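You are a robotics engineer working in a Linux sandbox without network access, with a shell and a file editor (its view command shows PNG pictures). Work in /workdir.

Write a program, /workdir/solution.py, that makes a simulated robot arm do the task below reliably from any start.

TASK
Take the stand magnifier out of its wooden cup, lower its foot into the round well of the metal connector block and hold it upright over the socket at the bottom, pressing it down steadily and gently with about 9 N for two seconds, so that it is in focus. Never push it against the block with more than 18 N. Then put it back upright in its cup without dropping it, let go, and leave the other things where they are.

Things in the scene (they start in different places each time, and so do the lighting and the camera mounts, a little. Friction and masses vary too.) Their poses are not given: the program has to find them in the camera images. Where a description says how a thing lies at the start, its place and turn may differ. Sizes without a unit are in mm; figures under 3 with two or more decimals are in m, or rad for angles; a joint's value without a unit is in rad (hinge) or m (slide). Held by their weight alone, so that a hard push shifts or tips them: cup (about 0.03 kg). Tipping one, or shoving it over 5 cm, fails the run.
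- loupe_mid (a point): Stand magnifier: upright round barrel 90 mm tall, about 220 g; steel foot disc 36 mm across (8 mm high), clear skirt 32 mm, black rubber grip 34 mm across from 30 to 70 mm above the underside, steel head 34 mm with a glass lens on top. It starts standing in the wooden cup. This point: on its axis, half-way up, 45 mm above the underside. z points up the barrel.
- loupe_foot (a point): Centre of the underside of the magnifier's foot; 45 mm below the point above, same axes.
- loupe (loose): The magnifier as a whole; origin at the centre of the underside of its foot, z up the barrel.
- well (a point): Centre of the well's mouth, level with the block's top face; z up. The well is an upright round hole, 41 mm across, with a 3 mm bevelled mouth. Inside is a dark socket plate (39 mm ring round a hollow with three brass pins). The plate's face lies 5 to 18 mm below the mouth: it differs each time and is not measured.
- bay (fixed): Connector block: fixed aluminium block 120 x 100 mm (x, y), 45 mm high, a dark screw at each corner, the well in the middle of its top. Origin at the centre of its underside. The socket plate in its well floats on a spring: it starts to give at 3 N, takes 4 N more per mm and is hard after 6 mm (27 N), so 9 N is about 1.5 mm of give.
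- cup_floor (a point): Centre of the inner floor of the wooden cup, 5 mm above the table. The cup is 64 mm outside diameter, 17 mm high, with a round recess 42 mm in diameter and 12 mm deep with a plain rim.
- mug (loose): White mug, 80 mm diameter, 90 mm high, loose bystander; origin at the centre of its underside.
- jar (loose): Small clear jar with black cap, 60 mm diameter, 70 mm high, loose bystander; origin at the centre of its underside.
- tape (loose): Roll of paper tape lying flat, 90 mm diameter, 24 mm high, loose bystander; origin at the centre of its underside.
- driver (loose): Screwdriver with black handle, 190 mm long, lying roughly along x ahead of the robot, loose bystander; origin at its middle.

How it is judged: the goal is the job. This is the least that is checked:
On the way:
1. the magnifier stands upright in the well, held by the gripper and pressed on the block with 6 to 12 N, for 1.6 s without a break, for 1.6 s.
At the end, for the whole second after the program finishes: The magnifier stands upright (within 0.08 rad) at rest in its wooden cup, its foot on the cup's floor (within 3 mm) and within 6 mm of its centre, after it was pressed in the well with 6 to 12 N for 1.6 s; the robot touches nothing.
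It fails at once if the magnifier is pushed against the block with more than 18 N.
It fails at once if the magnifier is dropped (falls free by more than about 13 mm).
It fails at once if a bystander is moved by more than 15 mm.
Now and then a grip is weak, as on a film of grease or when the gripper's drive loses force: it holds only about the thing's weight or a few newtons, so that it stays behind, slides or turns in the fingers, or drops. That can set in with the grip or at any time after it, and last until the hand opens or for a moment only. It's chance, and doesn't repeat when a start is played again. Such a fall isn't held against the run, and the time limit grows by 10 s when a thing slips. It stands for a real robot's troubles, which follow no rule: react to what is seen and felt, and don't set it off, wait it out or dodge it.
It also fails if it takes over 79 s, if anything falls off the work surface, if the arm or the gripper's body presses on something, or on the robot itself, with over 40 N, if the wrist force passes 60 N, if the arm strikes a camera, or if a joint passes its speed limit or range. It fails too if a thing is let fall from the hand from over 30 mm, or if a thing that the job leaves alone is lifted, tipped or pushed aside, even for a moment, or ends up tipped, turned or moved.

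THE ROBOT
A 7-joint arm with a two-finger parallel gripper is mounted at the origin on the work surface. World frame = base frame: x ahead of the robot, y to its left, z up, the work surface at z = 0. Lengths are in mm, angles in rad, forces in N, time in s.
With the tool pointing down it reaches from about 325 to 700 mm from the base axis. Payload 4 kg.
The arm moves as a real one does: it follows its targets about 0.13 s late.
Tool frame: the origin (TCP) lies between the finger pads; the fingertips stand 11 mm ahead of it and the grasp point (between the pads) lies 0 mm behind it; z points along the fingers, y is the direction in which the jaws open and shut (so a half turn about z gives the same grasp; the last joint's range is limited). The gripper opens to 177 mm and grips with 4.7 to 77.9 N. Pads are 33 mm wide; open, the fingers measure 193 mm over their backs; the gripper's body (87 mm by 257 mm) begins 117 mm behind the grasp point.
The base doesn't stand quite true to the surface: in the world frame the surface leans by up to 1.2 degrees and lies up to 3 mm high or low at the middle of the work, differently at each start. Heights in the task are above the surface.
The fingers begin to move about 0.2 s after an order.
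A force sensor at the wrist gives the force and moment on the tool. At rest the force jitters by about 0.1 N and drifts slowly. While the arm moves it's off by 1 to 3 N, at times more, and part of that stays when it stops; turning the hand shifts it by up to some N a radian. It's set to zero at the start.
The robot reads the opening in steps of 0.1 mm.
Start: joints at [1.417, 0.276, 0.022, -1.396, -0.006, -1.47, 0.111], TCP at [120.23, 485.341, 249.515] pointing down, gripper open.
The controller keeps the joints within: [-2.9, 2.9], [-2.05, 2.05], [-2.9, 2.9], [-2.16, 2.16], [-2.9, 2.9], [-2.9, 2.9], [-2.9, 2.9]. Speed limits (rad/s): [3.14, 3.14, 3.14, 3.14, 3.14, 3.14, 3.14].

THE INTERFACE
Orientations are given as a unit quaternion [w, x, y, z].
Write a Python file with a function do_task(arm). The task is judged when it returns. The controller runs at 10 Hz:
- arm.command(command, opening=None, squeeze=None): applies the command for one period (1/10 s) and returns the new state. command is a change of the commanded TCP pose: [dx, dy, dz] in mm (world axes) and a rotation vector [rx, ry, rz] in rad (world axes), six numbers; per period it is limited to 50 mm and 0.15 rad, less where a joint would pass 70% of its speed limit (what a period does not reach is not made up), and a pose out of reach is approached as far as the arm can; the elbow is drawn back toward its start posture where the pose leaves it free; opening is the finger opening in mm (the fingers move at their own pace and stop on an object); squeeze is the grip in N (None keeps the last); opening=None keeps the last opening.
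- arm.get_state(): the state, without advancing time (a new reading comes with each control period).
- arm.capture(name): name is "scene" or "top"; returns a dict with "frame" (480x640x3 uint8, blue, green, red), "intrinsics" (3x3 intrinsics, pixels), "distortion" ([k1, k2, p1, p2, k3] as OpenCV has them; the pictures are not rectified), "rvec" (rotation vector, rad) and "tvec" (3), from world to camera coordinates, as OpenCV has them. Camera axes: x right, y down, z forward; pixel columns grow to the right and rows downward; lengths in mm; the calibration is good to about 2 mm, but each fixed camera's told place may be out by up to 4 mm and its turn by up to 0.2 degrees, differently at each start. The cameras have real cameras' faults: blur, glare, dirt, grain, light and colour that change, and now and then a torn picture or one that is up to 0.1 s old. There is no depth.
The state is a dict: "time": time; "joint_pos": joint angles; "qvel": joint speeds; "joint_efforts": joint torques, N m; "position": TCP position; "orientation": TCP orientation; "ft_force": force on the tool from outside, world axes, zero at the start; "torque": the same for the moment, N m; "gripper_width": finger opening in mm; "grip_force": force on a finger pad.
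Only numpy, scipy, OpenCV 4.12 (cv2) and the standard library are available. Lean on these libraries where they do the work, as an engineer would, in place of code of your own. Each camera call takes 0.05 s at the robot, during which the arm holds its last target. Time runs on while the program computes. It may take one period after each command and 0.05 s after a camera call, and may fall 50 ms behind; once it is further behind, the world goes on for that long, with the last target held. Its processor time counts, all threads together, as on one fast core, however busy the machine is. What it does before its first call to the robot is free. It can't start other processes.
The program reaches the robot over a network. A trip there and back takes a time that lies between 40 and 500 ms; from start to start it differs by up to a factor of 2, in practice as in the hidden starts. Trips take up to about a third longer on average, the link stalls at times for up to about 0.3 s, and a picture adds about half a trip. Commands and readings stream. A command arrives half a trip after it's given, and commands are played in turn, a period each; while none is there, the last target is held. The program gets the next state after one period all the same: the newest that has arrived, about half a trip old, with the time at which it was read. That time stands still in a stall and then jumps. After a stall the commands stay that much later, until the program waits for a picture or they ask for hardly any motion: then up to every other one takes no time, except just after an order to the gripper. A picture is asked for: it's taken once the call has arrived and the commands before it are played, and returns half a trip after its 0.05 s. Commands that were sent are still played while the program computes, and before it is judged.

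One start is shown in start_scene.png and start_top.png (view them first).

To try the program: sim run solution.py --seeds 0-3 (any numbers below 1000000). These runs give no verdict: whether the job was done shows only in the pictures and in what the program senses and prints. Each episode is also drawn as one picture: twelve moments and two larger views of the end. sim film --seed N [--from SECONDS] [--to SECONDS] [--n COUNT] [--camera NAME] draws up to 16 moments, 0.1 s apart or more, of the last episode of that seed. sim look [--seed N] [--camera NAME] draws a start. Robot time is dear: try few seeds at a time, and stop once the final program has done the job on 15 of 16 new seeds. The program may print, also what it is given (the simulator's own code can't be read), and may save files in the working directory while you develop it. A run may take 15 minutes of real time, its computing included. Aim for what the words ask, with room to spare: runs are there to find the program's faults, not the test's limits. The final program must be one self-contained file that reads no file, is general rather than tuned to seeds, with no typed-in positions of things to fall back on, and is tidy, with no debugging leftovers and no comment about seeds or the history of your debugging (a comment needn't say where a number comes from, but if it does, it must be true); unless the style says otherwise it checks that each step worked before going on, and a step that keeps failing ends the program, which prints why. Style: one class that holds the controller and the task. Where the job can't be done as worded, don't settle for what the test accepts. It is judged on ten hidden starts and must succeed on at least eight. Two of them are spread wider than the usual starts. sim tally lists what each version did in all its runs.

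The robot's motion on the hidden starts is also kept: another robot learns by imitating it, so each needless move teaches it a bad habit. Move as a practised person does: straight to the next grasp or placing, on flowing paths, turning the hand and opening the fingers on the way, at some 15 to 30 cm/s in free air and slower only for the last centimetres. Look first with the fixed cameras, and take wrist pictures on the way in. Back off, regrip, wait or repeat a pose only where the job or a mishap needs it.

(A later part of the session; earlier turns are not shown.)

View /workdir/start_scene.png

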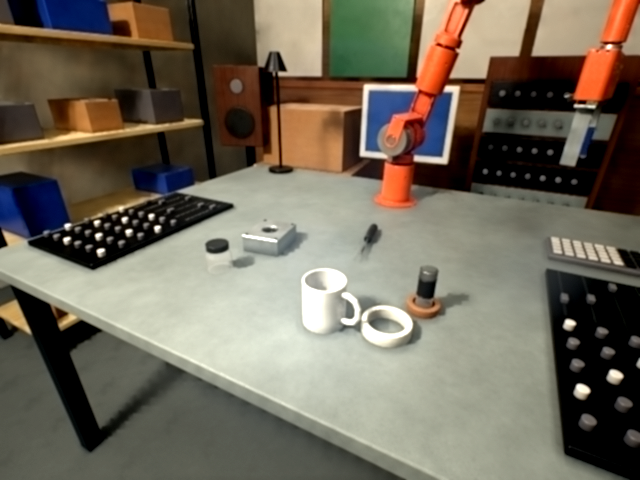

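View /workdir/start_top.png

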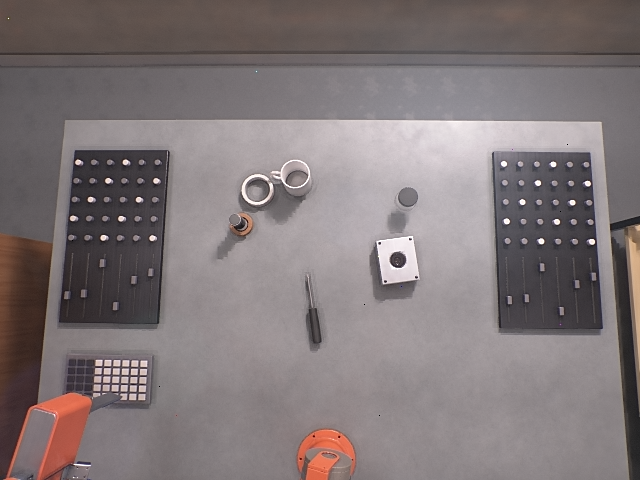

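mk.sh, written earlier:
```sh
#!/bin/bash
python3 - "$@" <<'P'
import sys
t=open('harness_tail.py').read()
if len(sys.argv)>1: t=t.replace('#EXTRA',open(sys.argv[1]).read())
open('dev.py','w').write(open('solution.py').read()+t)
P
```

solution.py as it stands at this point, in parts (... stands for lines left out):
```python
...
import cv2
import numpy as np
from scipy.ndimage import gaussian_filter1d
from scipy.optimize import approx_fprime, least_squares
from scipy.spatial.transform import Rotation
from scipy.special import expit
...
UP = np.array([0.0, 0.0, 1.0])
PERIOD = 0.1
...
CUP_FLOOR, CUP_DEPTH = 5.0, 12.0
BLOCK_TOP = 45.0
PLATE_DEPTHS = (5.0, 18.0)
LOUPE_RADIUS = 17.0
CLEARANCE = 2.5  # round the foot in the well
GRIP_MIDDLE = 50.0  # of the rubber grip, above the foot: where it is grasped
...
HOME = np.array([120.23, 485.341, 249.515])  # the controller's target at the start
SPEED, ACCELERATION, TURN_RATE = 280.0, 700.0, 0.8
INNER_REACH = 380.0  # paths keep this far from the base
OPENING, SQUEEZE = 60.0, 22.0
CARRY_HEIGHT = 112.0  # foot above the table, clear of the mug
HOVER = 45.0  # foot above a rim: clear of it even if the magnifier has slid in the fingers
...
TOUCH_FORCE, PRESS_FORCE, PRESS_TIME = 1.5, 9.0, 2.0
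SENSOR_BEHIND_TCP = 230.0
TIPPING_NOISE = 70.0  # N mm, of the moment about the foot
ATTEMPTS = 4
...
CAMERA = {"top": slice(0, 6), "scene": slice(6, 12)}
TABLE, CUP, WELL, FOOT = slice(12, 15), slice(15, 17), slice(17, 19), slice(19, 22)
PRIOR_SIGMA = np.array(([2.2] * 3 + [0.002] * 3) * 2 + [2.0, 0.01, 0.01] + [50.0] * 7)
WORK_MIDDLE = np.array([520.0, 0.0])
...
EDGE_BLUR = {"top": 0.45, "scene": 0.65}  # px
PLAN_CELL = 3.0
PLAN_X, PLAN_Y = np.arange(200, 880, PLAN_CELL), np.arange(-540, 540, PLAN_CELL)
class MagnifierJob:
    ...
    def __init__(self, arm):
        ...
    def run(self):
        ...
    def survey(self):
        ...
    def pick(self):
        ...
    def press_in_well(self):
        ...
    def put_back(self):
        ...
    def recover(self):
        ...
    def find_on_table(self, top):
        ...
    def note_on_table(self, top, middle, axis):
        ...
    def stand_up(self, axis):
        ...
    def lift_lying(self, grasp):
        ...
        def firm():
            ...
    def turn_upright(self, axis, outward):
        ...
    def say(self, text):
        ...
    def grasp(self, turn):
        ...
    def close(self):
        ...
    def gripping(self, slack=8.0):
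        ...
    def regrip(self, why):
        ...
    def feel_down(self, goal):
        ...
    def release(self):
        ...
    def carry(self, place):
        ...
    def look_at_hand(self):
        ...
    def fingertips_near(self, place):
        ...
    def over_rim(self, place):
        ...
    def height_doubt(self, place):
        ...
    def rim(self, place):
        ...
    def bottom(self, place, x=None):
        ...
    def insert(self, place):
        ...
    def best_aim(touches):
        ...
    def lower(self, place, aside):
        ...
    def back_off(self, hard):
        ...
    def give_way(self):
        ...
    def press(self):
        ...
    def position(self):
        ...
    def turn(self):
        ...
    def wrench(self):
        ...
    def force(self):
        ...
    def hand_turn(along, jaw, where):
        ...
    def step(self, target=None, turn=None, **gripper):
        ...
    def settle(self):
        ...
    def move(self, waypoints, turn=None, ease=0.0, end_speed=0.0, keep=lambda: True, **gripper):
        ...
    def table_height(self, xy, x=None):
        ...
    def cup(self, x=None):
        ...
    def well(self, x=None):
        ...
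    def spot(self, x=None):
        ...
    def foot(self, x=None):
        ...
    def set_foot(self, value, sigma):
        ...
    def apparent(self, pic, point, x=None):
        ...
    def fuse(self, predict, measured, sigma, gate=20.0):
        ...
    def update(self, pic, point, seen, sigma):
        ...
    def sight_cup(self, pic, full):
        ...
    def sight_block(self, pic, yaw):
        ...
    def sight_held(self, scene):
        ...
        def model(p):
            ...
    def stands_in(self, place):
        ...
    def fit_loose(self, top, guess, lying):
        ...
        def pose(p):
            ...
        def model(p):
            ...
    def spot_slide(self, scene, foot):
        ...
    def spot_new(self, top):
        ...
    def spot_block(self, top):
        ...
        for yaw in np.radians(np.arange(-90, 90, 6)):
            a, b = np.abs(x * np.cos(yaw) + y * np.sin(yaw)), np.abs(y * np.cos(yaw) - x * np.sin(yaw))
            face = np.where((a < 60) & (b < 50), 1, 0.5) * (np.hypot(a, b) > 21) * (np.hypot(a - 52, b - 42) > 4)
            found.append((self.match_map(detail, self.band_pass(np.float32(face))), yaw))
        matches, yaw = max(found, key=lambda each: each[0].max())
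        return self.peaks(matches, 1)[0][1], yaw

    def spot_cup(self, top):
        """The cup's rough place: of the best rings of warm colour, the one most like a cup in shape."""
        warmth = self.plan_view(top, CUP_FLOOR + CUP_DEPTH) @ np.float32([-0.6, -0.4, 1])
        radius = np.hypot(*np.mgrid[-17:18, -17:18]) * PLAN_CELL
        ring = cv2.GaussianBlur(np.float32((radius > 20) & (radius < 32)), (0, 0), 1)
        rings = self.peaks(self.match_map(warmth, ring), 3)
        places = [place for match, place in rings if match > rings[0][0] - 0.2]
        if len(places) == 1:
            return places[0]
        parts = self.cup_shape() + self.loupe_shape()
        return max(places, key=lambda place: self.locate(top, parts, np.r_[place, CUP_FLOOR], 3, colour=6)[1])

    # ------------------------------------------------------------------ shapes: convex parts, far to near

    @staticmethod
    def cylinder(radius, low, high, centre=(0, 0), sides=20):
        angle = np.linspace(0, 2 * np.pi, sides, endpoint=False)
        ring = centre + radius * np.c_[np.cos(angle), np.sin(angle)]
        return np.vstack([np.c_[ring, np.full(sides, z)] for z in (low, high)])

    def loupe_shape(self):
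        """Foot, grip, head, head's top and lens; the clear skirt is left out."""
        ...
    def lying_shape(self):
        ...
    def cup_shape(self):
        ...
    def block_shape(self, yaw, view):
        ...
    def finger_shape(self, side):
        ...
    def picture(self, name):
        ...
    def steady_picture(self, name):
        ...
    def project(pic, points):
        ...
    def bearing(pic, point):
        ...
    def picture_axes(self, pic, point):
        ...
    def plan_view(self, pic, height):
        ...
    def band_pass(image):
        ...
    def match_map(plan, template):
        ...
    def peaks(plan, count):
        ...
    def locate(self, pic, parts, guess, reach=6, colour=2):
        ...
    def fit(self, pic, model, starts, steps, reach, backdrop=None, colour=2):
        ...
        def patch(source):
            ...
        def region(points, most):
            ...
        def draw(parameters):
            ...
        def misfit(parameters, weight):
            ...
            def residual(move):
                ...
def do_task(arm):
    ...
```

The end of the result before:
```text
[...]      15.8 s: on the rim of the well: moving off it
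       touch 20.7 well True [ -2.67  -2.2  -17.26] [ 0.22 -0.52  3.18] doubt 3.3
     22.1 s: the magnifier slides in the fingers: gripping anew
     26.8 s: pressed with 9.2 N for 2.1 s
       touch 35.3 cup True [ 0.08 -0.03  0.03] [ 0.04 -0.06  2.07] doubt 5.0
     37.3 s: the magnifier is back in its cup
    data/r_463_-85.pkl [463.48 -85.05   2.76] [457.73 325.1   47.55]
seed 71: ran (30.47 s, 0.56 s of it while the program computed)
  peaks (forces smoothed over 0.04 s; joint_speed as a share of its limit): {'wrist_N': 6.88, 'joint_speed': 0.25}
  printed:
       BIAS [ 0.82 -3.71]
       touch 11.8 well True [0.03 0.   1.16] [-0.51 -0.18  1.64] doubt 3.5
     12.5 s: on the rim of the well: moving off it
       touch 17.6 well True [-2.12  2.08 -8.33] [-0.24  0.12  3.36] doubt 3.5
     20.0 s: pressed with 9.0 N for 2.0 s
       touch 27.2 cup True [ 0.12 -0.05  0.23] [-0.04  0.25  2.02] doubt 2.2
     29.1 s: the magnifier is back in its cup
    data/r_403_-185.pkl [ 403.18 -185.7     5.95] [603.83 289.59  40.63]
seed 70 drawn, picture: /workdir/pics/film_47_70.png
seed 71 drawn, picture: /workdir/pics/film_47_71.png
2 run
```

```bash
cd /workdir && md5sum solution.py && sim run solution.py --seeds 2000-2003
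```

```text
87de2dbb4150883da8dec24c52a4380d  solution.py
seed 2000: ran (23.86 s, 0.43 s of it while the program computed)
  peaks (forces smoothed over 0.04 s; joint_speed as a share of its limit): {'wrist_N': 8.03, 'joint_speed': 0.19}
  printed:
     14.4 s: pressed with 9.2 N for 2.1 s
     22.5 s: the magnifier is back in its cup
seed 2001: ran (25.18 s, 0.42 s of it while the program computed)
  peaks (forces smoothed over 0.04 s; joint_speed as a share of its limit): {'wrist_N': 8.62, 'joint_speed': 0.19}
  printed:
     15.4 s: pressed with 10.2 N for 2.0 s
     23.8 s: the magnifier is back in its cup
seed 2002: ran (4.38 s, 0.91 s of it while the program computed)
  peaks (forces smoothed over 0.04 s; joint_speed as a share of its limit): {'wrist_N': 0.48, 'joint_speed': 0.0}
  printed:
      2.8 s: stopped: cannot find the cup and the block in the top picture
seed 2003: ran (27.27 s, 0.47 s of it while the program computed)
  peaks (forces smoothed over 0.04 s; joint_speed as a share of its limit): {'wrist_N': 7.43, 'joint_speed': 0.16}
  printed:
     16.2 s: pressed with 9.3 N for 2.0 s
     25.9 s: the magnifier is back in its cup
seed 2000 drawn, picture: /workdir/pics/film_51_2000.png
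seed 2001 drawn, picture: /workdir/pics/film_51_2001.png
seed 2003 drawn, picture: /workdir/pics/film_51_2003.png
4 run
```

```bash
cd /workdir && sim look --seed 2002 --camera top; cat t6.py; cat t2.py; ls data | head -20; ./mk.sh; sed -i 's/^VERB=False/VERB=True/' dev.py; sim run dev.py --seeds 2002
```

```text
picture: /workdir/pics/look_163.png
from t2 import *
d=pickle.load(open(sorted(glob.glob('data/g_*'))[0],'rb'));R=[];fs=sorted(glob.glob('looks/top_*'))
for f in fs:
    j=MagnifierJob(Fake(dict(top=dict(d[0],frame=cv2.imread(f)))));top=j.picture('top');m=[]
    j.fit=lambda *a,**k:(r:=MagnifierJob.fit(j,*a,**k),m.append(r[1]))[0]
    j.x[CUP]=j.spot_cup(top);j.x[WELL],y=j.spot_block(top)
    ok=j.sight_block(top,y) is not None and j.sight_cup(top,True)
    if not ok or len(m)>2: print(f,ok,np.array(m),j.x[CUP])
    R.append([int(f[10:-4]),np.hypot(*j.x[CUP]),np.hypot(*j.x[WELL]),*m[-2:]])
R=np.array(R);print(R.min(0))
for k in(1,2):print(R[R[:,k].argsort()[[0,1,-2,-1]]])
from solution import *
import pickle,glob,time
np.set_printoptions(precision=2,suppress=True,linewidth=200)
class Fake:
    def __init__(s,d): s.d=d; s.st=dict(time=0,position=HOME,orientation=[0,.786,.618,0],gripper_width=177)
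    def get_state(s): return s.st
    def capture(s,n): return s.d[n]
class J(MagnifierJob):
    def fit(s,pic,*a,**k):
        t=time.time();r=super().fit(pic,*a,**k);print('  ',pic['name'],r[0],'%.2f'%r[1],'%.2fs'%(time.time()-t));return r
if __name__=='__main__':
  for f in sorted(glob.glob('data/g_*.pkl')):
    d=pickle.load(open(f,'rb'))
    j=J(Fake(dict(top=d[0],scene=d[1])));j.survey();print(j.cup(),j.well(),j.x[:15])
  pics,log,xb,xc=pickle.load(open(sorted(glob.glob('data/e_*'))[-1],'rb'))
  a=Fake(dict(top=pics[0],scene=pics[1]));j=J(a);j.survey()
  j.state=pics[4]['state'];j.step=lambda *a,**k:None;j.close()
  a.d=dict(scene=pics[6],top=pics[7]);a.st=pics[6]['state']
  print(j.sight_held(j.picture('scene')),j.foot()-j.well(),j.position,j.height_doubt(j.well), 'true height',j.position[2]-102.6)
  print(j.cup(),j.sight_cup(j.picture('top'),False),j.cup())
e_1799217022672746729.pkl
g_1799216463343439644.pkl
g_1799216463977408059.pkl
g_1799216464038621132.pkl
g_1799216464207160874.pkl
r_369_-217.pkl
r_398_190.pkl
r_403_-185.pkl
r_412_230.pkl
r_439_69.pkl
r_459_-275.pkl
r_459_244.pkl
r_460_-223.pkl
r_461_245.pkl
r_463_-85.pkl
r_474_-324.pkl
r_476_-197.pkl
r_478_-273.pkl
r_488_-230.pkl
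r_493_-143.pkl
seed 2002: ran (4.27 s, 0.78 s of it while the program computed)
  peaks (forces smoothed over 0.04 s; joint_speed as a share of its limit): {'wrist_N': 0.48, 'joint_speed': 0.0}
  printed:
       fit 0.5 top [10.56  9.16] 0.16
       fit 0.5 top [-8.66  8.32] 0.14
       fit 0.5 top [-6.86 -9.23] 0.14
       fit 0.5 top [-0.22 -1.01 -0.28] 0.81
       fit 0.5 top [19.3  10.79] 0.25
       fit 1.2 top [8.63 9.61] 0.15
       fit 1.2 top [-8.78  8.7 ] 0.15
       fit 1.2 top [-9.64 -3.48] 0.15
       fit 1.2 top [-0.19 -1.01 -0.28] 0.81
       fit 1.2 top [-9.85 -3.45] 0.15
       fit 1.9 top [-1.52 12.87] 0.24
       fit 1.9 top [-0.06 -8.28] 0.07
       fit 1.9 top [-2.4   8.37] 0.14
       fit 1.9 top [-0.17 -1.01 -0.28] 0.81
       fit 1.9 top [ 0.41 16.55] 0.21
       fit 2.7 top [-7.61  7.96] 0.11
       fit 2.7 top [-2.6  -4.84] 0.10
       fit 2.7 top [-8.45  8.45] 0.15
       fit 2.7 top [-0.24 -0.99 -0.28] 0.81
       fit 2.7 top [-17.57 -17.08] 0.12
      2.7 s: stopped: cannot find the cup and the block in the top picture
    data/r_449_-429.pkl [ 449.   -429.      5.01] [ 502.77 -285.99   45.  ]
1 run
```

View /workdir/pics/look_163.png

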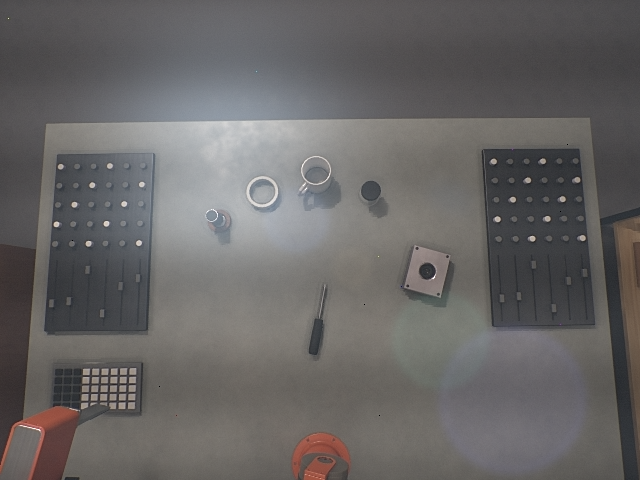

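```bash
cd /workdir && cat > t12.py <<'P'
from t2 import *
pics,log=pickle.load(open('data/r_449_-429.pkl','rb'))
j=J(Fake(dict(top=pics[0])));top=pics[0]
w=j.plan_view(top,17)@np.float32([-.6,-.4,1])
radius = np.hypot(*np.mgrid[-17:18, -17:18]) * PLAN_CELL
ring = cv2.GaussianBlur(np.float32((radius > 20) & (radius < 32)), (0, 0), 1)
m=j.match_map(w,ring)
for p in j.peaks(m,10):print(p)
print(j.locate(top,j.cup_shape()+j.loupe_shape(),np.array([640,290,5.]),8,colour=6))
n=lambda a:cv2.resize(cv2.cvtColor(cv2.normalize(a,None,0,255,cv2.NORM_MINMAX).astype('u1'),cv2.COLOR_GRAY2BGR)[::-1,::-1],None,fx=2,fy=2)
z=cv2.resize(top['frame'][190:250,190:250],(454,454),interpolation=cv2.INTER_NEAREST)
cv2.imwrite('t.png',np.vstack([np.hstack([n(np.clip(w,-20,25)),z]),np.hstack([n(m),z*0])]))
P
python3 t12.py; ls looks | wc -l; ls looks | head -3
```

View /workdir/t.png

```text
(np.float32(0.47530246), array([497., -96.]))
(np.float32(0.37195823), array([ 443., -429.]))
(np.float32(0.36056685), array([ 803., -291.]))
(np.float32(0.34988165), array([761.,  66.]))
(np.float32(0.33448473), array([ 764., -426.]))
(np.float32(0.31917205), array([338., 330.]))
(np.float32(0.31233847), array([ 647., -429.]))
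(np.float32(0.29727146), array([728., 432.]))
(np.float32(0.29561782), array([ 290., -489.]))
(np.float32(0.2952212), array([818.,  66.]))
   top [10.74 -8.75] 0.74 0.06s
(array([650.74, 281.25,   5.  ]), np.float64(0.7412520936493125))
160
scene_10.png
scene_11.png
scene_12.png
```

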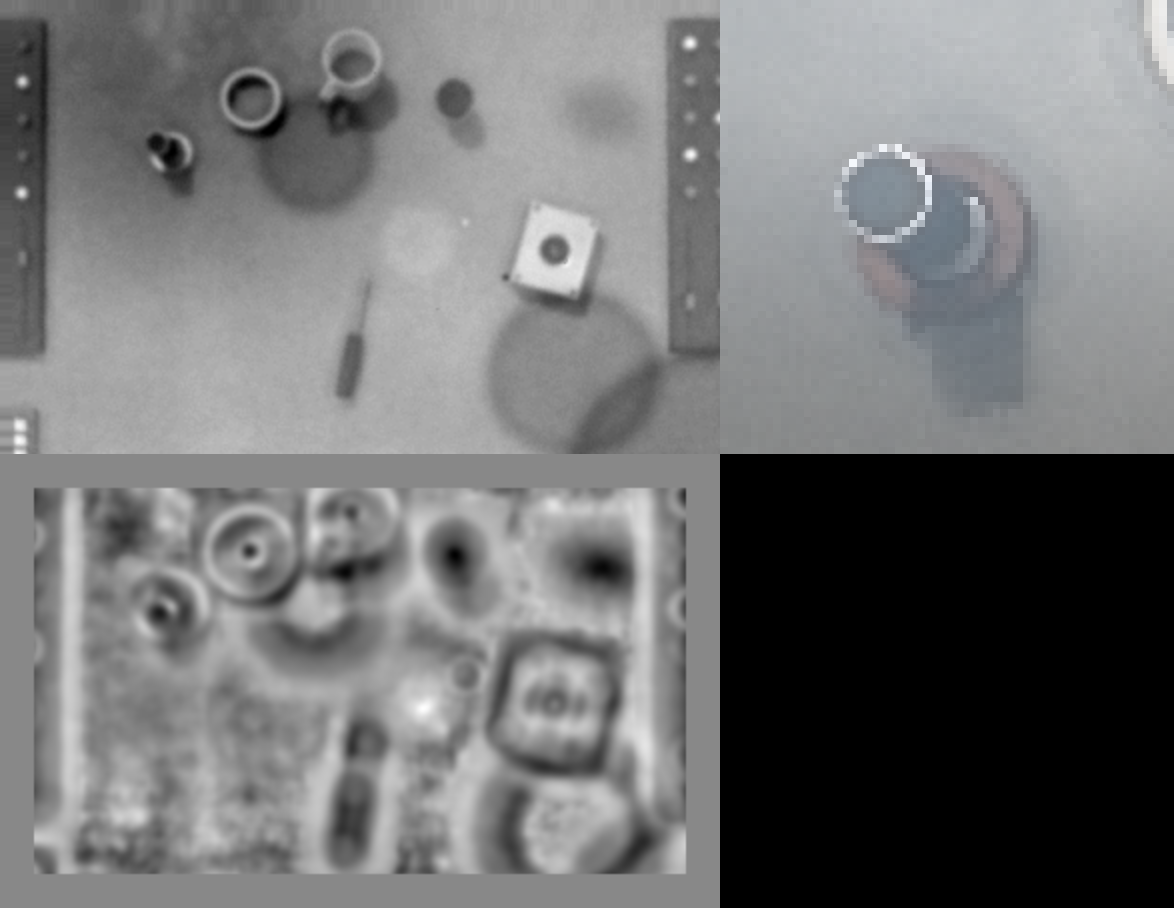

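```bash
cd /workdir && cp pics/look_163.png looks/top_2002.png && cat > t13.py <<'P'
from t2 import *
import os
d=pickle.load(open(sorted(glob.glob('data/g_*'))[0],'rb'));fs=sorted(glob.glob('looks/top_*'))
j=MagnifierJob(Fake({}));rng=np.random.default_rng(0)
def pic(fr): j.arm.d['top']=dict(d[0],frame=fr);return j.picture('top')
T={f:(np.array([651.,281]) if '2002' in f else j.spot_cup(pic(cv2.imread(f)))) for f in fs}
radius = np.hypot(*np.mgrid[-17:18, -17:18]) * PLAN_CELL
ring = cv2.GaussianBlur(np.float32((radius > 20) & (radius < 32)), (0, 0), 1)
G=lambda a,s:cv2.GaussianBlur(a,(0,0),s)
def old(p): return j.match_map(p@np.float32([-.6,-.4,1]),ring)
def hp(a): return G(a,.8)-G(a,5)
def corr(w):
    k=ring-G(ring,5); return cv2.filter2D(G(w,.8),-1,k-k.mean())
def rg(p): return corr(p[...,2]-p[...,1])
def lrg(p): l=np.log(p+20); return corr(l[...,2]-l[...,1])
def lw(p): l=np.log(p+20); return corr(l@np.float32([-.6,-.4,1]))
def lrgn(p): l=np.log(p+20); return j.match_map(hp(l[...,2]-l[...,1]),hp(ring))
def soft(p):
    l=np.log(p+20); w=hp(l[...,2]-l[...,1]); w=w/np.sqrt(G(w*w,4)+.02**2); return j.match_map(w,hp(ring))
def soft2(p):
    l=np.log(p+20); w=hp(l[...,2]-l[...,1]); w=w/np.sqrt(G(w*w,4)+.02**2); return cv2.filter2D(w,-1,hp(ring))
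def glare(fr,c):
    u=j.project(pic(fr),np.r_[c,10])[0]+rng.normal(0,40,2);y,x=np.mgrid[:480,:640]
    g=np.exp(-((x-u[0])**2+(y-u[1])**2)/2/90**2)[...,None]*rng.uniform(.2,.5)
    f=fr.astype(float);f=f.mean(2,keepdims=True)*.4+f*.6
    return np.clip(f*(1-g)+g*np.array([255,240,225])+rng.normal(0,2,f.shape),0,255).astype('u1')
for name in('plain','glare'):
  P={f:j.plan_view(pic(cv2.imread(f) if name=='plain' or '2002' in f else glare(cv2.imread(f),T[f])),17) for f in fs}
  for m in(old,rg,lrg,lw,lrgn,soft,soft2):
    R=[];E=[]
    for f in fs:
        pk=j.peaks(m(P[f]),30);e=[np.linalg.norm(p-T[f]) for _,p in pk];k=[i for i in range(len(e)) if e[i]<9];R.append(k[0] if k else 99)
    R=np.array(R);print(name,m.__name__,'first',(R==0).sum(),'of',len(R),'worst',np.sort(R)[-6:],'2002:',R[fs.index('looks/top_2002.png')])
P
python3 t13.py
```

```text
plain old first 120 of 121 worst [ 0  0  0  0  0 99] 2002: 99
plain rg first 120 of 121 worst [ 0  0  0  0  0 99] 2002: 99
plain lrg first 120 of 121 worst [ 0  0  0  0  0 99] 2002: 99
plain lw first 120 of 121 worst [ 0  0  0  0  0 99] 2002: 99
plain lrgn first 119 of 121 worst [ 0  0  0  0  1 99] 2002: 99
plain soft first 120 of 121 worst [ 0  0  0  0  0 99] 2002: 99
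plain soft2 first 120 of 121 worst [ 0  0  0  0  0 99] 2002: 99
glare old first 120 of 121 worst [ 0  0  0  0  0 99] 2002: 99
glare rg first 120 of 121 worst [ 0  0  0  0  0 99] 2002: 99
glare lrg first 118 of 121 worst [ 0  0  0  1  2 99] 2002: 99
glare lw first 120 of 121 worst [ 0  0  0  0  0 99] 2002: 99
glare lrgn first 120 of 121 worst [ 0  0  0  0  0 99] 2002: 99
glare soft first 120 of 121 worst [ 0  0  0  0  0 99] 2002: 99
glare soft2 first 120 of 121 worst [ 0  0  0  0  0 99] 2002: 99
```

```bash
cd /workdir && sed -i "s/np.array(\[651.,281\]) if '2002' in f/T2 if '2002' in f/; s/^T={f/p2=pickle.load(open('data\/r_449_-429.pkl','rb'))[0][0];u=j.project(p2,[650.7,281.2,17])[0];T2=least_squares(lambda c:j.project(d[0],[*c,17])[0]-u,[650,280]).x\nT={f/" t13.py && python3 t13.py; time (for s in $(seq 3000 3149); do p=$(sim look --seed $s --camera top | sed 's/picture: //'); mv $p looks/top_$s.png; done); ls looks/top* | wc -l
```

```text
plain old first 120 of 121 worst [ 0  0  0  0  0 99] 2002: 99
plain rg first 121 of 121 worst [0 0 0 0 0 0] 2002: 0
plain lrg first 120 of 121 worst [0 0 0 0 0 1] 2002: 1
plain lw first 120 of 121 worst [0 0 0 0 0 3] 2002: 3
plain lrgn first 120 of 121 worst [0 0 0 0 0 1] 2002: 0
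plain soft first 121 of 121 worst [0 0 0 0 0 0] 2002: 0
plain soft2 first 121 of 121 worst [0 0 0 0 0 0] 2002: 0
glare old first 120 of 121 worst [ 0  0  0  0  0 99] 2002: 99
glare rg first 121 of 121 worst [0 0 0 0 0 0] 2002: 0
glare lrg first 118 of 121 worst [0 0 0 1 1 2] 2002: 1
glare lw first 120 of 121 worst [0 0 0 0 0 3] 2002: 3
glare lrgn first 121 of 121 worst [0 0 0 0 0 0] 2002: 0
glare soft first 121 of 121 worst [0 0 0 0 0 0] 2002: 0
glare soft2 first 121 of 121 worst [0 0 0 0 0 0] 2002: 0
271

real	10m5.929s
user	0m5.924s
sys	0m1.746s
```

```bash
cd /workdir && python3 - <<'P'
s=open('solution.py').read()
old=s[s.index('    def spot_cup(self, top):'):s.index('    # ------------------------------------------------------------------ shapes')]
new='''    def spot_cup(self, top):
        """The cup's rough place: the reddest ring that is also like a cup in shape."""
        def contrast(image):
            return cv2.GaussianBlur(image, (0, 0), 0.8) - cv2.GaussianBlur(image, (0, 0), 5)

        redness = contrast(np.log(self.plan_view(top, CUP_FLOOR + CUP_DEPTH) + 20) @ np.float32([0, -1, 1]))
        redness /= np.sqrt(cv2.GaussianBlur(redness ** 2, (0, 0), 4) + 0.02 ** 2)
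        radius = np.hypot(*np.mgrid[-17:18, -17:18]) * PLAN_CELL
        ring = contrast(np.float32((radius > 20) & (radius < 32)))
        tried = []
        for _, place in self.peaks(cv2.filter2D(redness, -1, ring), 6):
            tried.append(self.locate(top, self.cup_shape() + self.loupe_shape(), np.r_[place, CUP_FLOOR], 3, colour=6))
            if tried[-1][1] > 0.6:
                break
        return max(tried, key=lambda each: each[1])[0][:2]

'''
open('solution.py','w').write(s.replace(old,new))
P
cat > t6.py <<'P'
from t2 import *
d=pickle.load(open(sorted(glob.glob('data/g_*'))[0],'rb'));R=[];fs=sorted(glob.glob('looks/top_*'))
for f in fs:
    j=MagnifierJob(Fake(dict(top=dict(d[0],frame=cv2.imread(f)))));top=j.picture('top');m=[]
    j.fit=lambda *a,**k:(r:=MagnifierJob.fit(j,*a,**k),m.append(r[1]))[0]
    j.x[CUP]=j.spot_cup(top);j.x[WELL],y=j.spot_block(top)
    ok=j.sight_block(top,y) is not None and j.sight_cup(top,True)
    if not ok or len(m)>3 or min(m)<.62: print(f,ok,np.array(m),j.x[CUP],j.x[WELL])
    R.append([int(f[10:-4]),np.hypot(*j.x[CUP]),np.hypot(*j.x[WELL]),m[0],*m[-2:]])
R=np.array(R);print(R.min(0),np.percentile(R,5,axis=0))
for k in(1,2):print(R[R[:,k].argsort()[[0,1,-2,-1]]])
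print('empty cup / recover')
for f in sorted(glob.glob('data/r_*')):
  pics,log=pickle.load(open(f,'rb'))
  for p in [p for p in pics if p['name']=='top' and not p['held'] and p['state']['time']>6][:1]:
    j=J(Fake({}));print(f,j.spot_cup(p))
P
python3 t6.py
```

```text
looks/top_203.png True [0.82 0.76 0.6 ] [ 534.18 -155.85] [601.82 146.94]
looks/top_208.png True [0.83 0.76 0.62] [640.7  -87.67] [628.37 185.12]
looks/top_225.png True [0.78 0.84 0.56] [544.56 -20.65] [587.49 197.8 ]
looks/top_228.png True [0.72 0.71 0.61] [ 465.4 -276.9] [431.35  75.45]
looks/top_258.png True [0.37 0.81 0.81 0.74] [590.48 324.37] [549.17 -25.06]
looks/top_276.png True [0.74 0.81 0.6 ] [ 343.8  -187.34] [499.41  83.1 ]
looks/top_3016.png True [0.81 0.87 0.62] [ 495.17 -201.44] [516.3  152.01]
looks/top_3030.png True [0.76 0.74 0.62] [541.45 359.47] [ 534.25 -137.82]
looks/top_31.png True [0.8  0.79 0.61] [445.44 159.02] [ 579.51 -177.67]
looks/top_3120.png True [0.87 0.6  0.73] [655.04 -91.18] [474.32 167.21]
[ 10.   391.52 397.21   0.37   0.6    0.56] [ 23.5  442.1  433.47   0.78   0.72   0.64]
[[ 276.    391.52  506.28    0.74    0.81    0.6 ]
 [ 263.    396.66  631.88    0.83    0.82    0.69]
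 [3067.    721.77  518.46    0.81    0.83    0.69]
 [ 243.    722.53  472.03    0.89    0.66    0.77]]
[[3027.    594.94  397.21    0.87    0.82    0.72]
 [3072.    603.25  413.78    0.87    0.77    0.7 ]
 [  18.    636.89  705.61    0.87    0.85    0.74]
 [  41.    511.    725.33    0.77    0.8     0.68]]
empty cup / recover
   top [ 0.16 -1.9 ] 0.90 0.11s
data/r_439_69.pkl [440.16  67.1 ]
   top [-0.36 -0.15] 0.78 0.09s
data/r_459_244.pkl [460.64 242.85]
   top [-0.37 -0.16] 0.77 0.07s
data/r_461_245.pkl [460.63 242.84]
   top [ 2.2  -2.69] 0.72 0.05s
data/r_488_-230.pkl [ 487.2  -233.69]
   top [-0.06 -0.37] 0.87 0.08s
data/r_545_236.pkl [544.94 233.63]
   top [2.18 0.11] 0.82 0.05s
data/r_562_-158.pkl [ 565.18 -155.89]
   top [3.54 0.66] 0.71 0.06s
data/r_596_210.pkl [596.54 207.66]
   top [-3.8   0.76] 0.70 0.07s
data/r_639_273.pkl [634.2  270.76]
   top [-0.79  0.93] 0.70 0.05s
data/r_639_275.pkl [634.21 270.93]
```

```bash
cd /workdir && awk 'length>120' solution.py; md5sum solution.py && sim run solution.py --seeds 2002 && sim run solution.py --seeds 4000-4003
```

```text
b213da5e96f0ff082d52c11f327795e9  solution.py
seed 2002: ran (27.33 s, 0.54 s of it while the program computed)
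  peaks (forces smoothed over 0.04 s; joint_speed as a share of its limit): {'wrist_N': 7.77, 'joint_speed': 0.21}
  printed:
     16.3 s: pressed with 9.4 N for 2.1 s
     26.0 s: the magnifier is back in its cup
seed 2002 drawn, picture: /workdir/pics/film_53_2002.png
1 run
seed 4000: ran (23.16 s, 0.41 s of it while the program computed)
  peaks (forces smoothed over 0.04 s; joint_speed as a share of its limit): {'wrist_N': 8.64, 'joint_speed': 0.21}
  printed:
     13.3 s: pressed with 8.9 N for 2.1 s
     21.8 s: the magnifier is back in its cup
seed 4001: ran (24.89 s, 0.5 s of it while the program computed)
  peaks (forces smoothed over 0.04 s; joint_speed as a share of its limit): {'wrist_N': 7.59, 'joint_speed': 0.18}
  printed:
     15.2 s: pressed with 9.8 N for 2.0 s
     23.6 s: the magnifier is back in its cup
seed 4002: ran (25.99 s, 0.82 s of it while the program computed)
  peaks (forces smoothed over 0.04 s; joint_speed as a share of its limit): {'wrist_N': 7.75, 'joint_speed': 0.19}
  printed:
     16.1 s: pressed with 9.3 N for 2.0 s
     24.7 s: the magnifier is back in its cup
seed 4003: ran (34.08 s, 0.81 s of it while the program computed)
  peaks (forces smoothed over 0.04 s; joint_speed as a share of its limit): {'wrist_N': 6.18, 'joint_speed': 0.25}
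  printed:
     12.4 s: on the rim of the well: moving off it
     16.0 s: on the rim of the well: moving off it
     23.7 s: pressed with 8.7 N for 2.0 s
     32.7 s: the magnifier is back in its cup
seed 4000 drawn, picture: /workdir/pics/film_57_4000.png
seed 4001 drawn, picture: /workdir/pics/film_57_4001.png
seed 4002 drawn, picture: /workdir/pics/film_57_4002.png
seed 4003 drawn, picture: /workdir/pics/film_57_4003.png
4 run
```

View /workdir/pics/film_57_4003.png

```bash
cd /workdir && sim run solution.py --seeds 4004-4007
```

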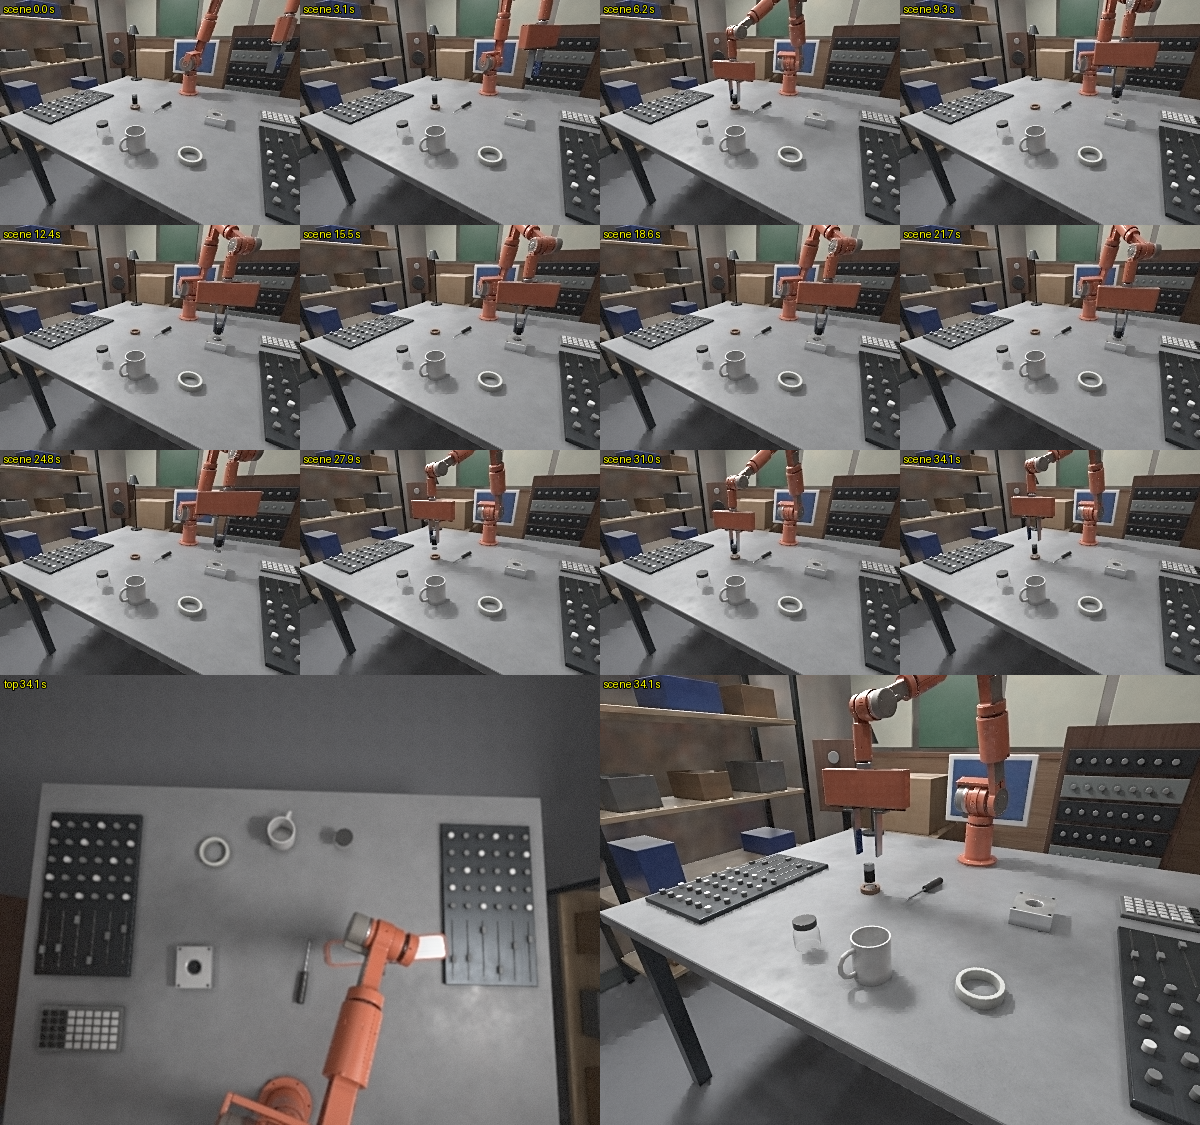

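```text
seed 4004: ran (25.47 s, 0.58 s of it while the program computed)
  peaks (forces smoothed over 0.04 s; joint_speed as a share of its limit): {'wrist_N': 5.94, 'joint_speed': 0.23}
  printed:
     15.8 s: pressed with 8.9 N for 2.1 s
     24.1 s: the magnifier is back in its cup
seed 4005: ran (28.42 s, 0.53 s of it while the program computed)
  peaks (forces smoothed over 0.04 s; joint_speed as a share of its limit): {'wrist_N': 7.16, 'joint_speed': 0.24}
  printed:
     17.8 s: pressed with 8.9 N for 2.0 s
     27.1 s: the magnifier is back in its cup
seed 4006: ran (24.27 s, 0.53 s of it while the program computed)
  peaks (forces smoothed over 0.04 s; joint_speed as a share of its limit): {'wrist_N': 7.18, 'joint_speed': 0.17}
  printed:
     14.9 s: pressed with 9.1 N for 2.1 s
     22.9 s: the magnifier is back in its cup
seed 4007: ran (24.71 s, 0.47 s of it while the program computed)
  peaks (forces smoothed over 0.04 s; joint_speed as a share of its limit): {'wrist_N': 8.08, 'joint_speed': 0.22}
  printed:
     14.6 s: pressed with 9.5 N for 2.1 s
     23.4 s: the magnifier is back in its cup
seed 4004 drawn, picture: /workdir/pics/film_61_4004.png
seed 4005 drawn, picture: /workdir/pics/film_61_4005.png
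seed 4006 drawn, picture: /workdir/pics/film_61_4006.png
seed 4007 drawn, picture: /workdir/pics/film_61_4007.png
4 run
```

```bash
cd /workdir && sim run solution.py --seeds 4008-4011
```

```text
seed 4008: ran (37.46 s, 0.71 s of it while the program computed)
  peaks (forces smoothed over 0.04 s; joint_speed as a share of its limit): {'wrist_N': 7.75, 'joint_speed': 0.19}
  printed:
     10.3 s: on the rim of the well: moving off it
     14.0 s: on the rim of the well: moving off it
     17.5 s: on the rim of the well: moving off it
     20.9 s: on the rim of the well: moving off it
     27.9 s: pressed with 9.1 N for 2.0 s
     36.1 s: the magnifier is back in its cup
seed 4009: ran (31.08 s, 0.7 s of it while the program computed)
  peaks (forces smoothed over 0.04 s; joint_speed as a share of its limit): {'wrist_N': 7.3, 'joint_speed': 0.25}
  printed:
     15.1 s: the magnifier slides in the fingers: gripping anew
     20.6 s: pressed with 8.9 N for 2.0 s
     29.8 s: the magnifier is back in its cup
seed 4010: ran (24.8 s, 0.55 s of it while the program computed)
  peaks (forces smoothed over 0.04 s; joint_speed as a share of its limit): {'wrist_N': 8.29, 'joint_speed': 0.2}
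  printed:
     14.9 s: pressed with 9.9 N for 2.1 s
     23.5 s: the magnifier is back in its cup
seed 4011: ran (30.3 s, 0.72 s of it while the program computed)
  peaks (forces smoothed over 0.04 s; joint_speed as a share of its limit): {'wrist_N': 10.7, 'joint_speed': 0.25}
  printed:
     15.3 s: the magnifier slides in the fingers: gripping anew
     19.8 s: pressed with 9.2 N for 2.0 s
     29.0 s: the magnifier is back in its cup
seed 4008 drawn, picture: /workdir/pics/film_65_4008.png
seed 4009 drawn, picture: /workdir/pics/film_65_4009.png
seed 4010 drawn, picture: /workdir/pics/film_65_4010.png
seed 4011 drawn, picture: /workdir/pics/film_65_4011.png
4 run
```

```bash
cd /workdir && ./mk.sh; sed -i 's/^VERB=False/VERB=True/' dev.py; sim run dev.py --seeds 4008;  sim run dev.py --seeds 4003
```

```text
seed 4008: ran (24.82 s, 0.52 s of it while the program computed)
  peaks (forces smoothed over 0.04 s; joint_speed as a share of its limit): {'wrist_N': 8.68, 'joint_speed': 0.19}
  printed:
       fit 0.4 top [-0.5  -2.03] 0.85
       fit 0.4 top [1.11 0.36 0.1 ] 0.86
       fit 0.4 top [0.24 0.55] 0.76
       fit 1.1 scene [ -0.12 -12.1 ] 0.71
       fit 1.1 scene [-0.64  0.67] 0.62
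       fit 8.0 scene [-0.48  5.43  4.17] 0.75
       touch 12.7 well True [  0.12  -0.09 -12.34] [-0.17  0.16  3.38] doubt 3.7
       fit 14.0 top [-0.3  -0.83] 0.94
     15.0 s: pressed with 10.1 N for 2.1 s
       fit 18.2 scene [-1.21  0.54  0.32] 0.30
       touch 21.4 cup True [0.11 0.08 0.23] [-0.6  0.6  2.7] doubt 2.2
       fit 23.4 scene [-1.12  0.19] 0.74
     23.4 s: the magnifier is back in its cup
    data/r_525_203.pkl [525.08 203.45   0.75] [ 483.9  -145.92   44.65]
seed 4008 drawn, picture: /workdir/pics/film_66_4008.png
1 run
seed 4003: ran (32.97 s, 0.58 s of it while the program computed)
  peaks (forces smoothed over 0.04 s; joint_speed as a share of its limit): {'wrist_N': 11.54, 'joint_speed': 0.25}
  printed:
       fit 0.7 top [-1.46  2.95] 0.84
       fit 0.7 top [-1.71  1.62  0.02] 0.83
       fit 0.7 top [-0.04 -0.12] 0.74
       fit 1.6 scene [-0.77 -2.68] 0.61
       fit 1.6 scene [  1.78 -11.99] 0.40
       fit 10.4 scene [1.52 5.36 6.97] 0.74
       touch 12.6 well True [0.08 0.04 0.34] [-0.5   0.29  3.3 ] doubt 3.7
     13.2 s: on the rim of the well: moving off it
       touch 19.1 well True [  0.07   3.44 -16.97] [-0.74 -0.46  4.14] doubt 3.7
       fit 20.5 top [ 0.1 -0.3] 0.86
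     21.3 s: pressed with 9.2 N for 2.0 s
       fit 25.3 scene [2.13 5.7  4.44] 0.69
       touch 29.3 cup True [ 0.11 -0.03 -0.27] [-0.32  0.41  2.82] doubt 2.2
       fit 31.6 scene [0.29 1.7 ] 0.62
     31.6 s: the magnifier is back in its cup
    data/r_446_-207.pkl [ 446.83 -207.17    6.12] [380.59 273.83  37.38]
seed 4003 drawn, picture: /workdir/pics/film_67_4003.png
1 run
```

```bash
cd /workdir && cat > t14.py <<'P'
from t2 import *
for f in ('data/r_446_-207.pkl','data/r_525_203.pkl'):
  pics,log=pickle.load(open(f,'rb'))
  for skip in ('none','block','cup','held'):
    class R(MagnifierJob):
        def update(s,pic,point,seen,sigma):
            if pic['name']=='scene' and ((skip=='block' and point==s.well) or (skip=='cup' and point==s.cup) or (skip=='held' and point==s.foot)): return True
            return super().update(pic,point,seen,sigma)
    j=R(Fake(dict(top=pics[0],scene=pics[3])));j.survey()
    j.state=[l for l in log if l[0]=='grasp.close'][-1][2];j.step=lambda *a,**k:None;j.close()
    p=[p for p in pics if p['held']][0];j.state=p['state'];j.sight_held(p)
    sl=approx_fprime(j.x,lambda x:(j.foot(x)-j.well(x))[:2],1e-6)
    print(f,skip,j.well()+j.position-j.foot(),np.sqrt(np.diag(sl@j.cov@sl.T)))
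  if '446' in f:
    u=j.project(pics[3],j.well())[0].astype(int)
    cv2.imwrite('t.png',np.hstack([cv2.resize(q['frame'][u[1]-70:u[1]+40,u[0]-45:u[0]+45],None,fx=6,fy=6) for q in (pics[3],p)]))
P
python3 t14.py
```

View /workdir/t.png

```text
data/r_446_-207.pkl none [378.99 272.13  87.11] [1.49 1.18]
data/r_446_-207.pkl block [378.92 270.52  97.58] [1.53 2.21]
data/r_446_-207.pkl cup [379.27 270.49  87.41] [1.51 1.29]
data/r_446_-207.pkl held [379.07 273.55  85.88] [1.51 2.31]
data/r_525_203.pkl none [ 482.87 -146.57   92.21] [1.27 1.32]
data/r_525_203.pkl block [ 482.87 -146.51   91.88] [1.39 1.6 ]
  8.0 s: the magnifier has slid 5 mm in the fingers
data/r_525_203.pkl cup [ 483.22 -146.12   91.99] [1.46 1.52]
data/r_525_203.pkl held [ 482.88 -146.85   92.97] [1.67 2.08]
```

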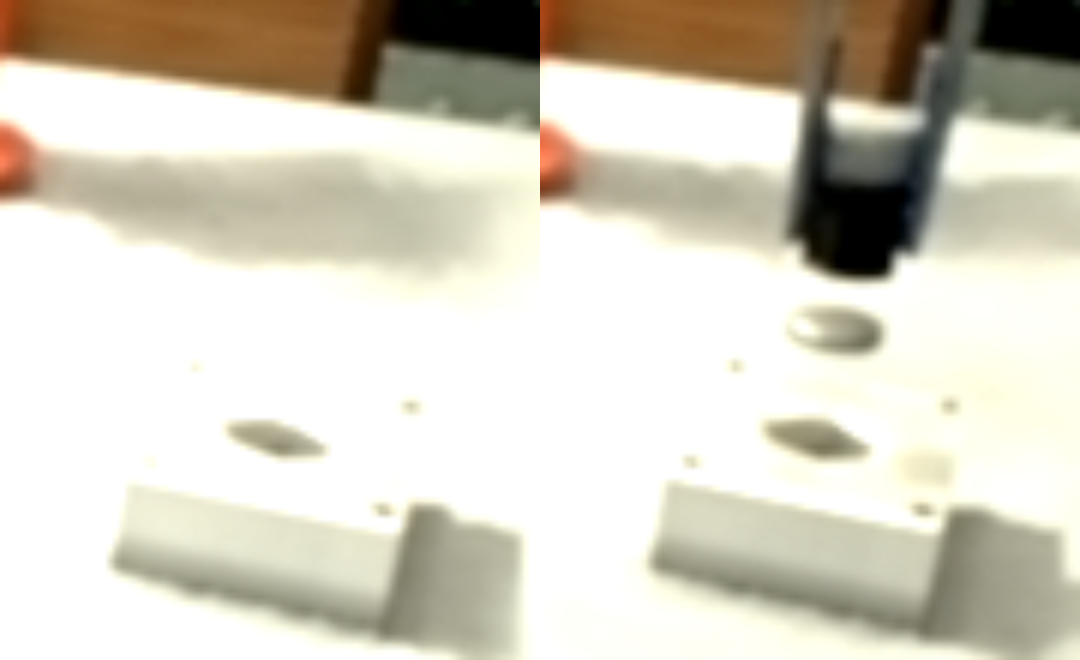

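```bash
cd /workdir && sim run solution.py --seeds 4012-4015; md5sum solution.py; sim tally | tail -40
```

```text
seed 4012: ran (26.32 s, 0.49 s of it while the program computed)
  peaks (forces smoothed over 0.04 s; joint_speed as a share of its limit): {'wrist_N': 7.36, 'joint_speed': 0.24}
  printed:
     16.3 s: pressed with 8.4 N for 2.1 s
     25.0 s: the magnifier is back in its cup
seed 4013: ran (30.52 s, 0.57 s of it while the program computed)
  peaks (forces smoothed over 0.04 s; joint_speed as a share of its limit): {'wrist_N': 7.85, 'joint_speed': 0.2}
  printed:
     20.3 s: pressed with 8.5 N for 2.0 s
     29.2 s: the magnifier is back in its cup
seed 4014: ran (25.67 s, 0.75 s of it while the program computed)
  peaks (forces smoothed over 0.04 s; joint_speed as a share of its limit): {'wrist_N': 7.17, 'joint_speed': 0.21}
  printed:
     15.4 s: pressed with 8.8 N for 2.1 s
     24.3 s: the magnifier is back in its cup
seed 4015: ran (31.88 s, 0.77 s of it while the program computed)
  peaks (forces smoothed over 0.04 s; joint_speed as a share of its limit): {'wrist_N': 7.57, 'joint_speed': 0.26}
  printed:
     18.1 s: pressed with 9.0 N for 2.0 s
     24.4 s: on the rim of the cup: moving off it
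     30.6 s: the magnifier is back in its cup
seed 4012 drawn, picture: /workdir/pics/film_71_4012.png
seed 4013 drawn, picture: /workdir/pics/film_71_4013.png
seed 4014 drawn, picture: /workdir/pics/film_71_4014.png
seed 4015 drawn, picture: /workdir/pics/film_71_4015.png
4 run
b213da5e96f0ff082d52c11f327795e9  solution.py
versions 1-10: 30 runs
version 11, dev.py: 3 runs, on seeds 228,243,276; peak wrist force 12 N, highest fall 0 mm, largest shift of a thing to be left alone 0 mm
version 12, dev.py: 1 runs, on seeds 243; peak wrist force 9 N, highest fall 0 mm, largest shift of a thing to be left alone 0 mm
version 13, solution.py: 4 runs, on seeds 1000-1003; peak wrist force 9 N, highest fall 0 mm, largest shift of a thing to be left alone 0 mm
version 14, dev.py: 2 runs, on seeds 60-61; peak wrist force 31 N, highest fall 78 mm, largest shift of a thing to be left alone 83 mm
version 15, dev.py: 2 runs, on seeds 61-62; peak wrist force 4 N, highest fall 94 mm, largest shift of a thing to be left alone 75 mm
version 16, dev.py: 2 runs, on seeds 61-62; peak wrist force 7 N, highest fall 101 mm, largest shift of a thing to be left alone 75 mm
version 17, dev.py: 1 runs, on seeds 61; peak wrist force 7 N, highest fall 71 mm, largest shift of a thing to be left alone 86 mm
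version 18, dev.py: 2 runs, on seeds 70-71; peak wrist force 7 N, highest fall 0 mm, largest shift of a thing to be left alone 0 mm
version 19, solution.py: 4 runs, on seeds 2000-2003; peak wrist force 9 N, highest fall 0 mm, largest shift of a thing to be left alone 0 mm
version 20, dev.py: 1 runs, on seeds 2002; peak wrist force 0 N, highest fall 0 mm, largest shift of a thing to be left alone 0 mm
version 21, solution.py as it stands: 17 runs, on seeds 2002,4000-4015; peak wrist force 11 N, highest fall 0 mm, largest shift of a thing to be left alone 0 mm
version 22, dev.py: 2 runs, on seeds 4003,4008; peak wrist force 12 N, highest fall 0 mm, largest shift of a thing to be left alone 0 mm
```

```bash
cd /workdir && python3 - <<'P'
import cv2,glob,numpy as np
T=[]
for s in range(4000,4016):
    f=sorted(glob.glob(f'pics/film_*_{s}.png'),key=lambda f:int(f.split('_')[1]))[0]
    im=cv2.imread(f)[675+130:675+360,600+170:600+540].copy()
    cv2.putText(im,str(s),(4,222),0,.6,(0,255,255),2);T.append(im)
cv2.imwrite('t.png',np.vstack([np.hstack(T[i:i+4]) for i in range(0,16,4)]))
P
tail -12 solution.py; grep -nE "seed|open\(|pickle|NUDGE" solution.py; python3 -m pyflakes solution.py 2>/dev/null
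```

View /workdir/t.png

```text
        if backdrop is not None:
            old = self.band_pass(patch(backdrop))[rows, columns]
            news = news - old @ np.linalg.lstsq(old, news, rcond=None)[0]
        return best, 1 - np.square(misfit(best, 1.0)).sum() / (np.square(news).sum() + 1)


def do_task(arm):
    job = MagnifierJob(arm)
    try:
        job.run()
    except RuntimeError as reason:
        job.say(f"stopped: {reason}")
```

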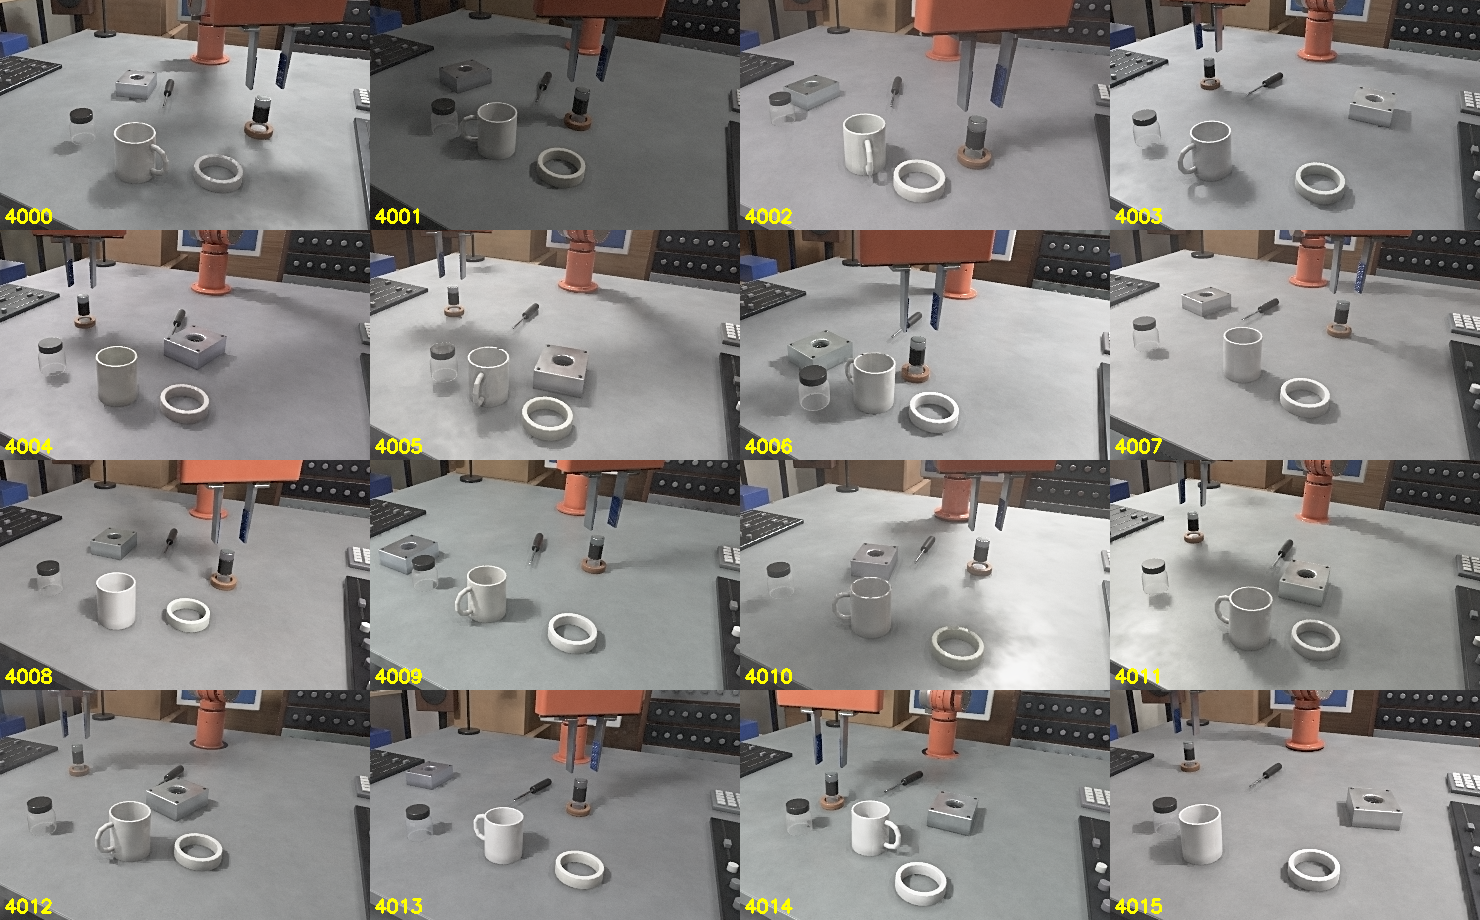

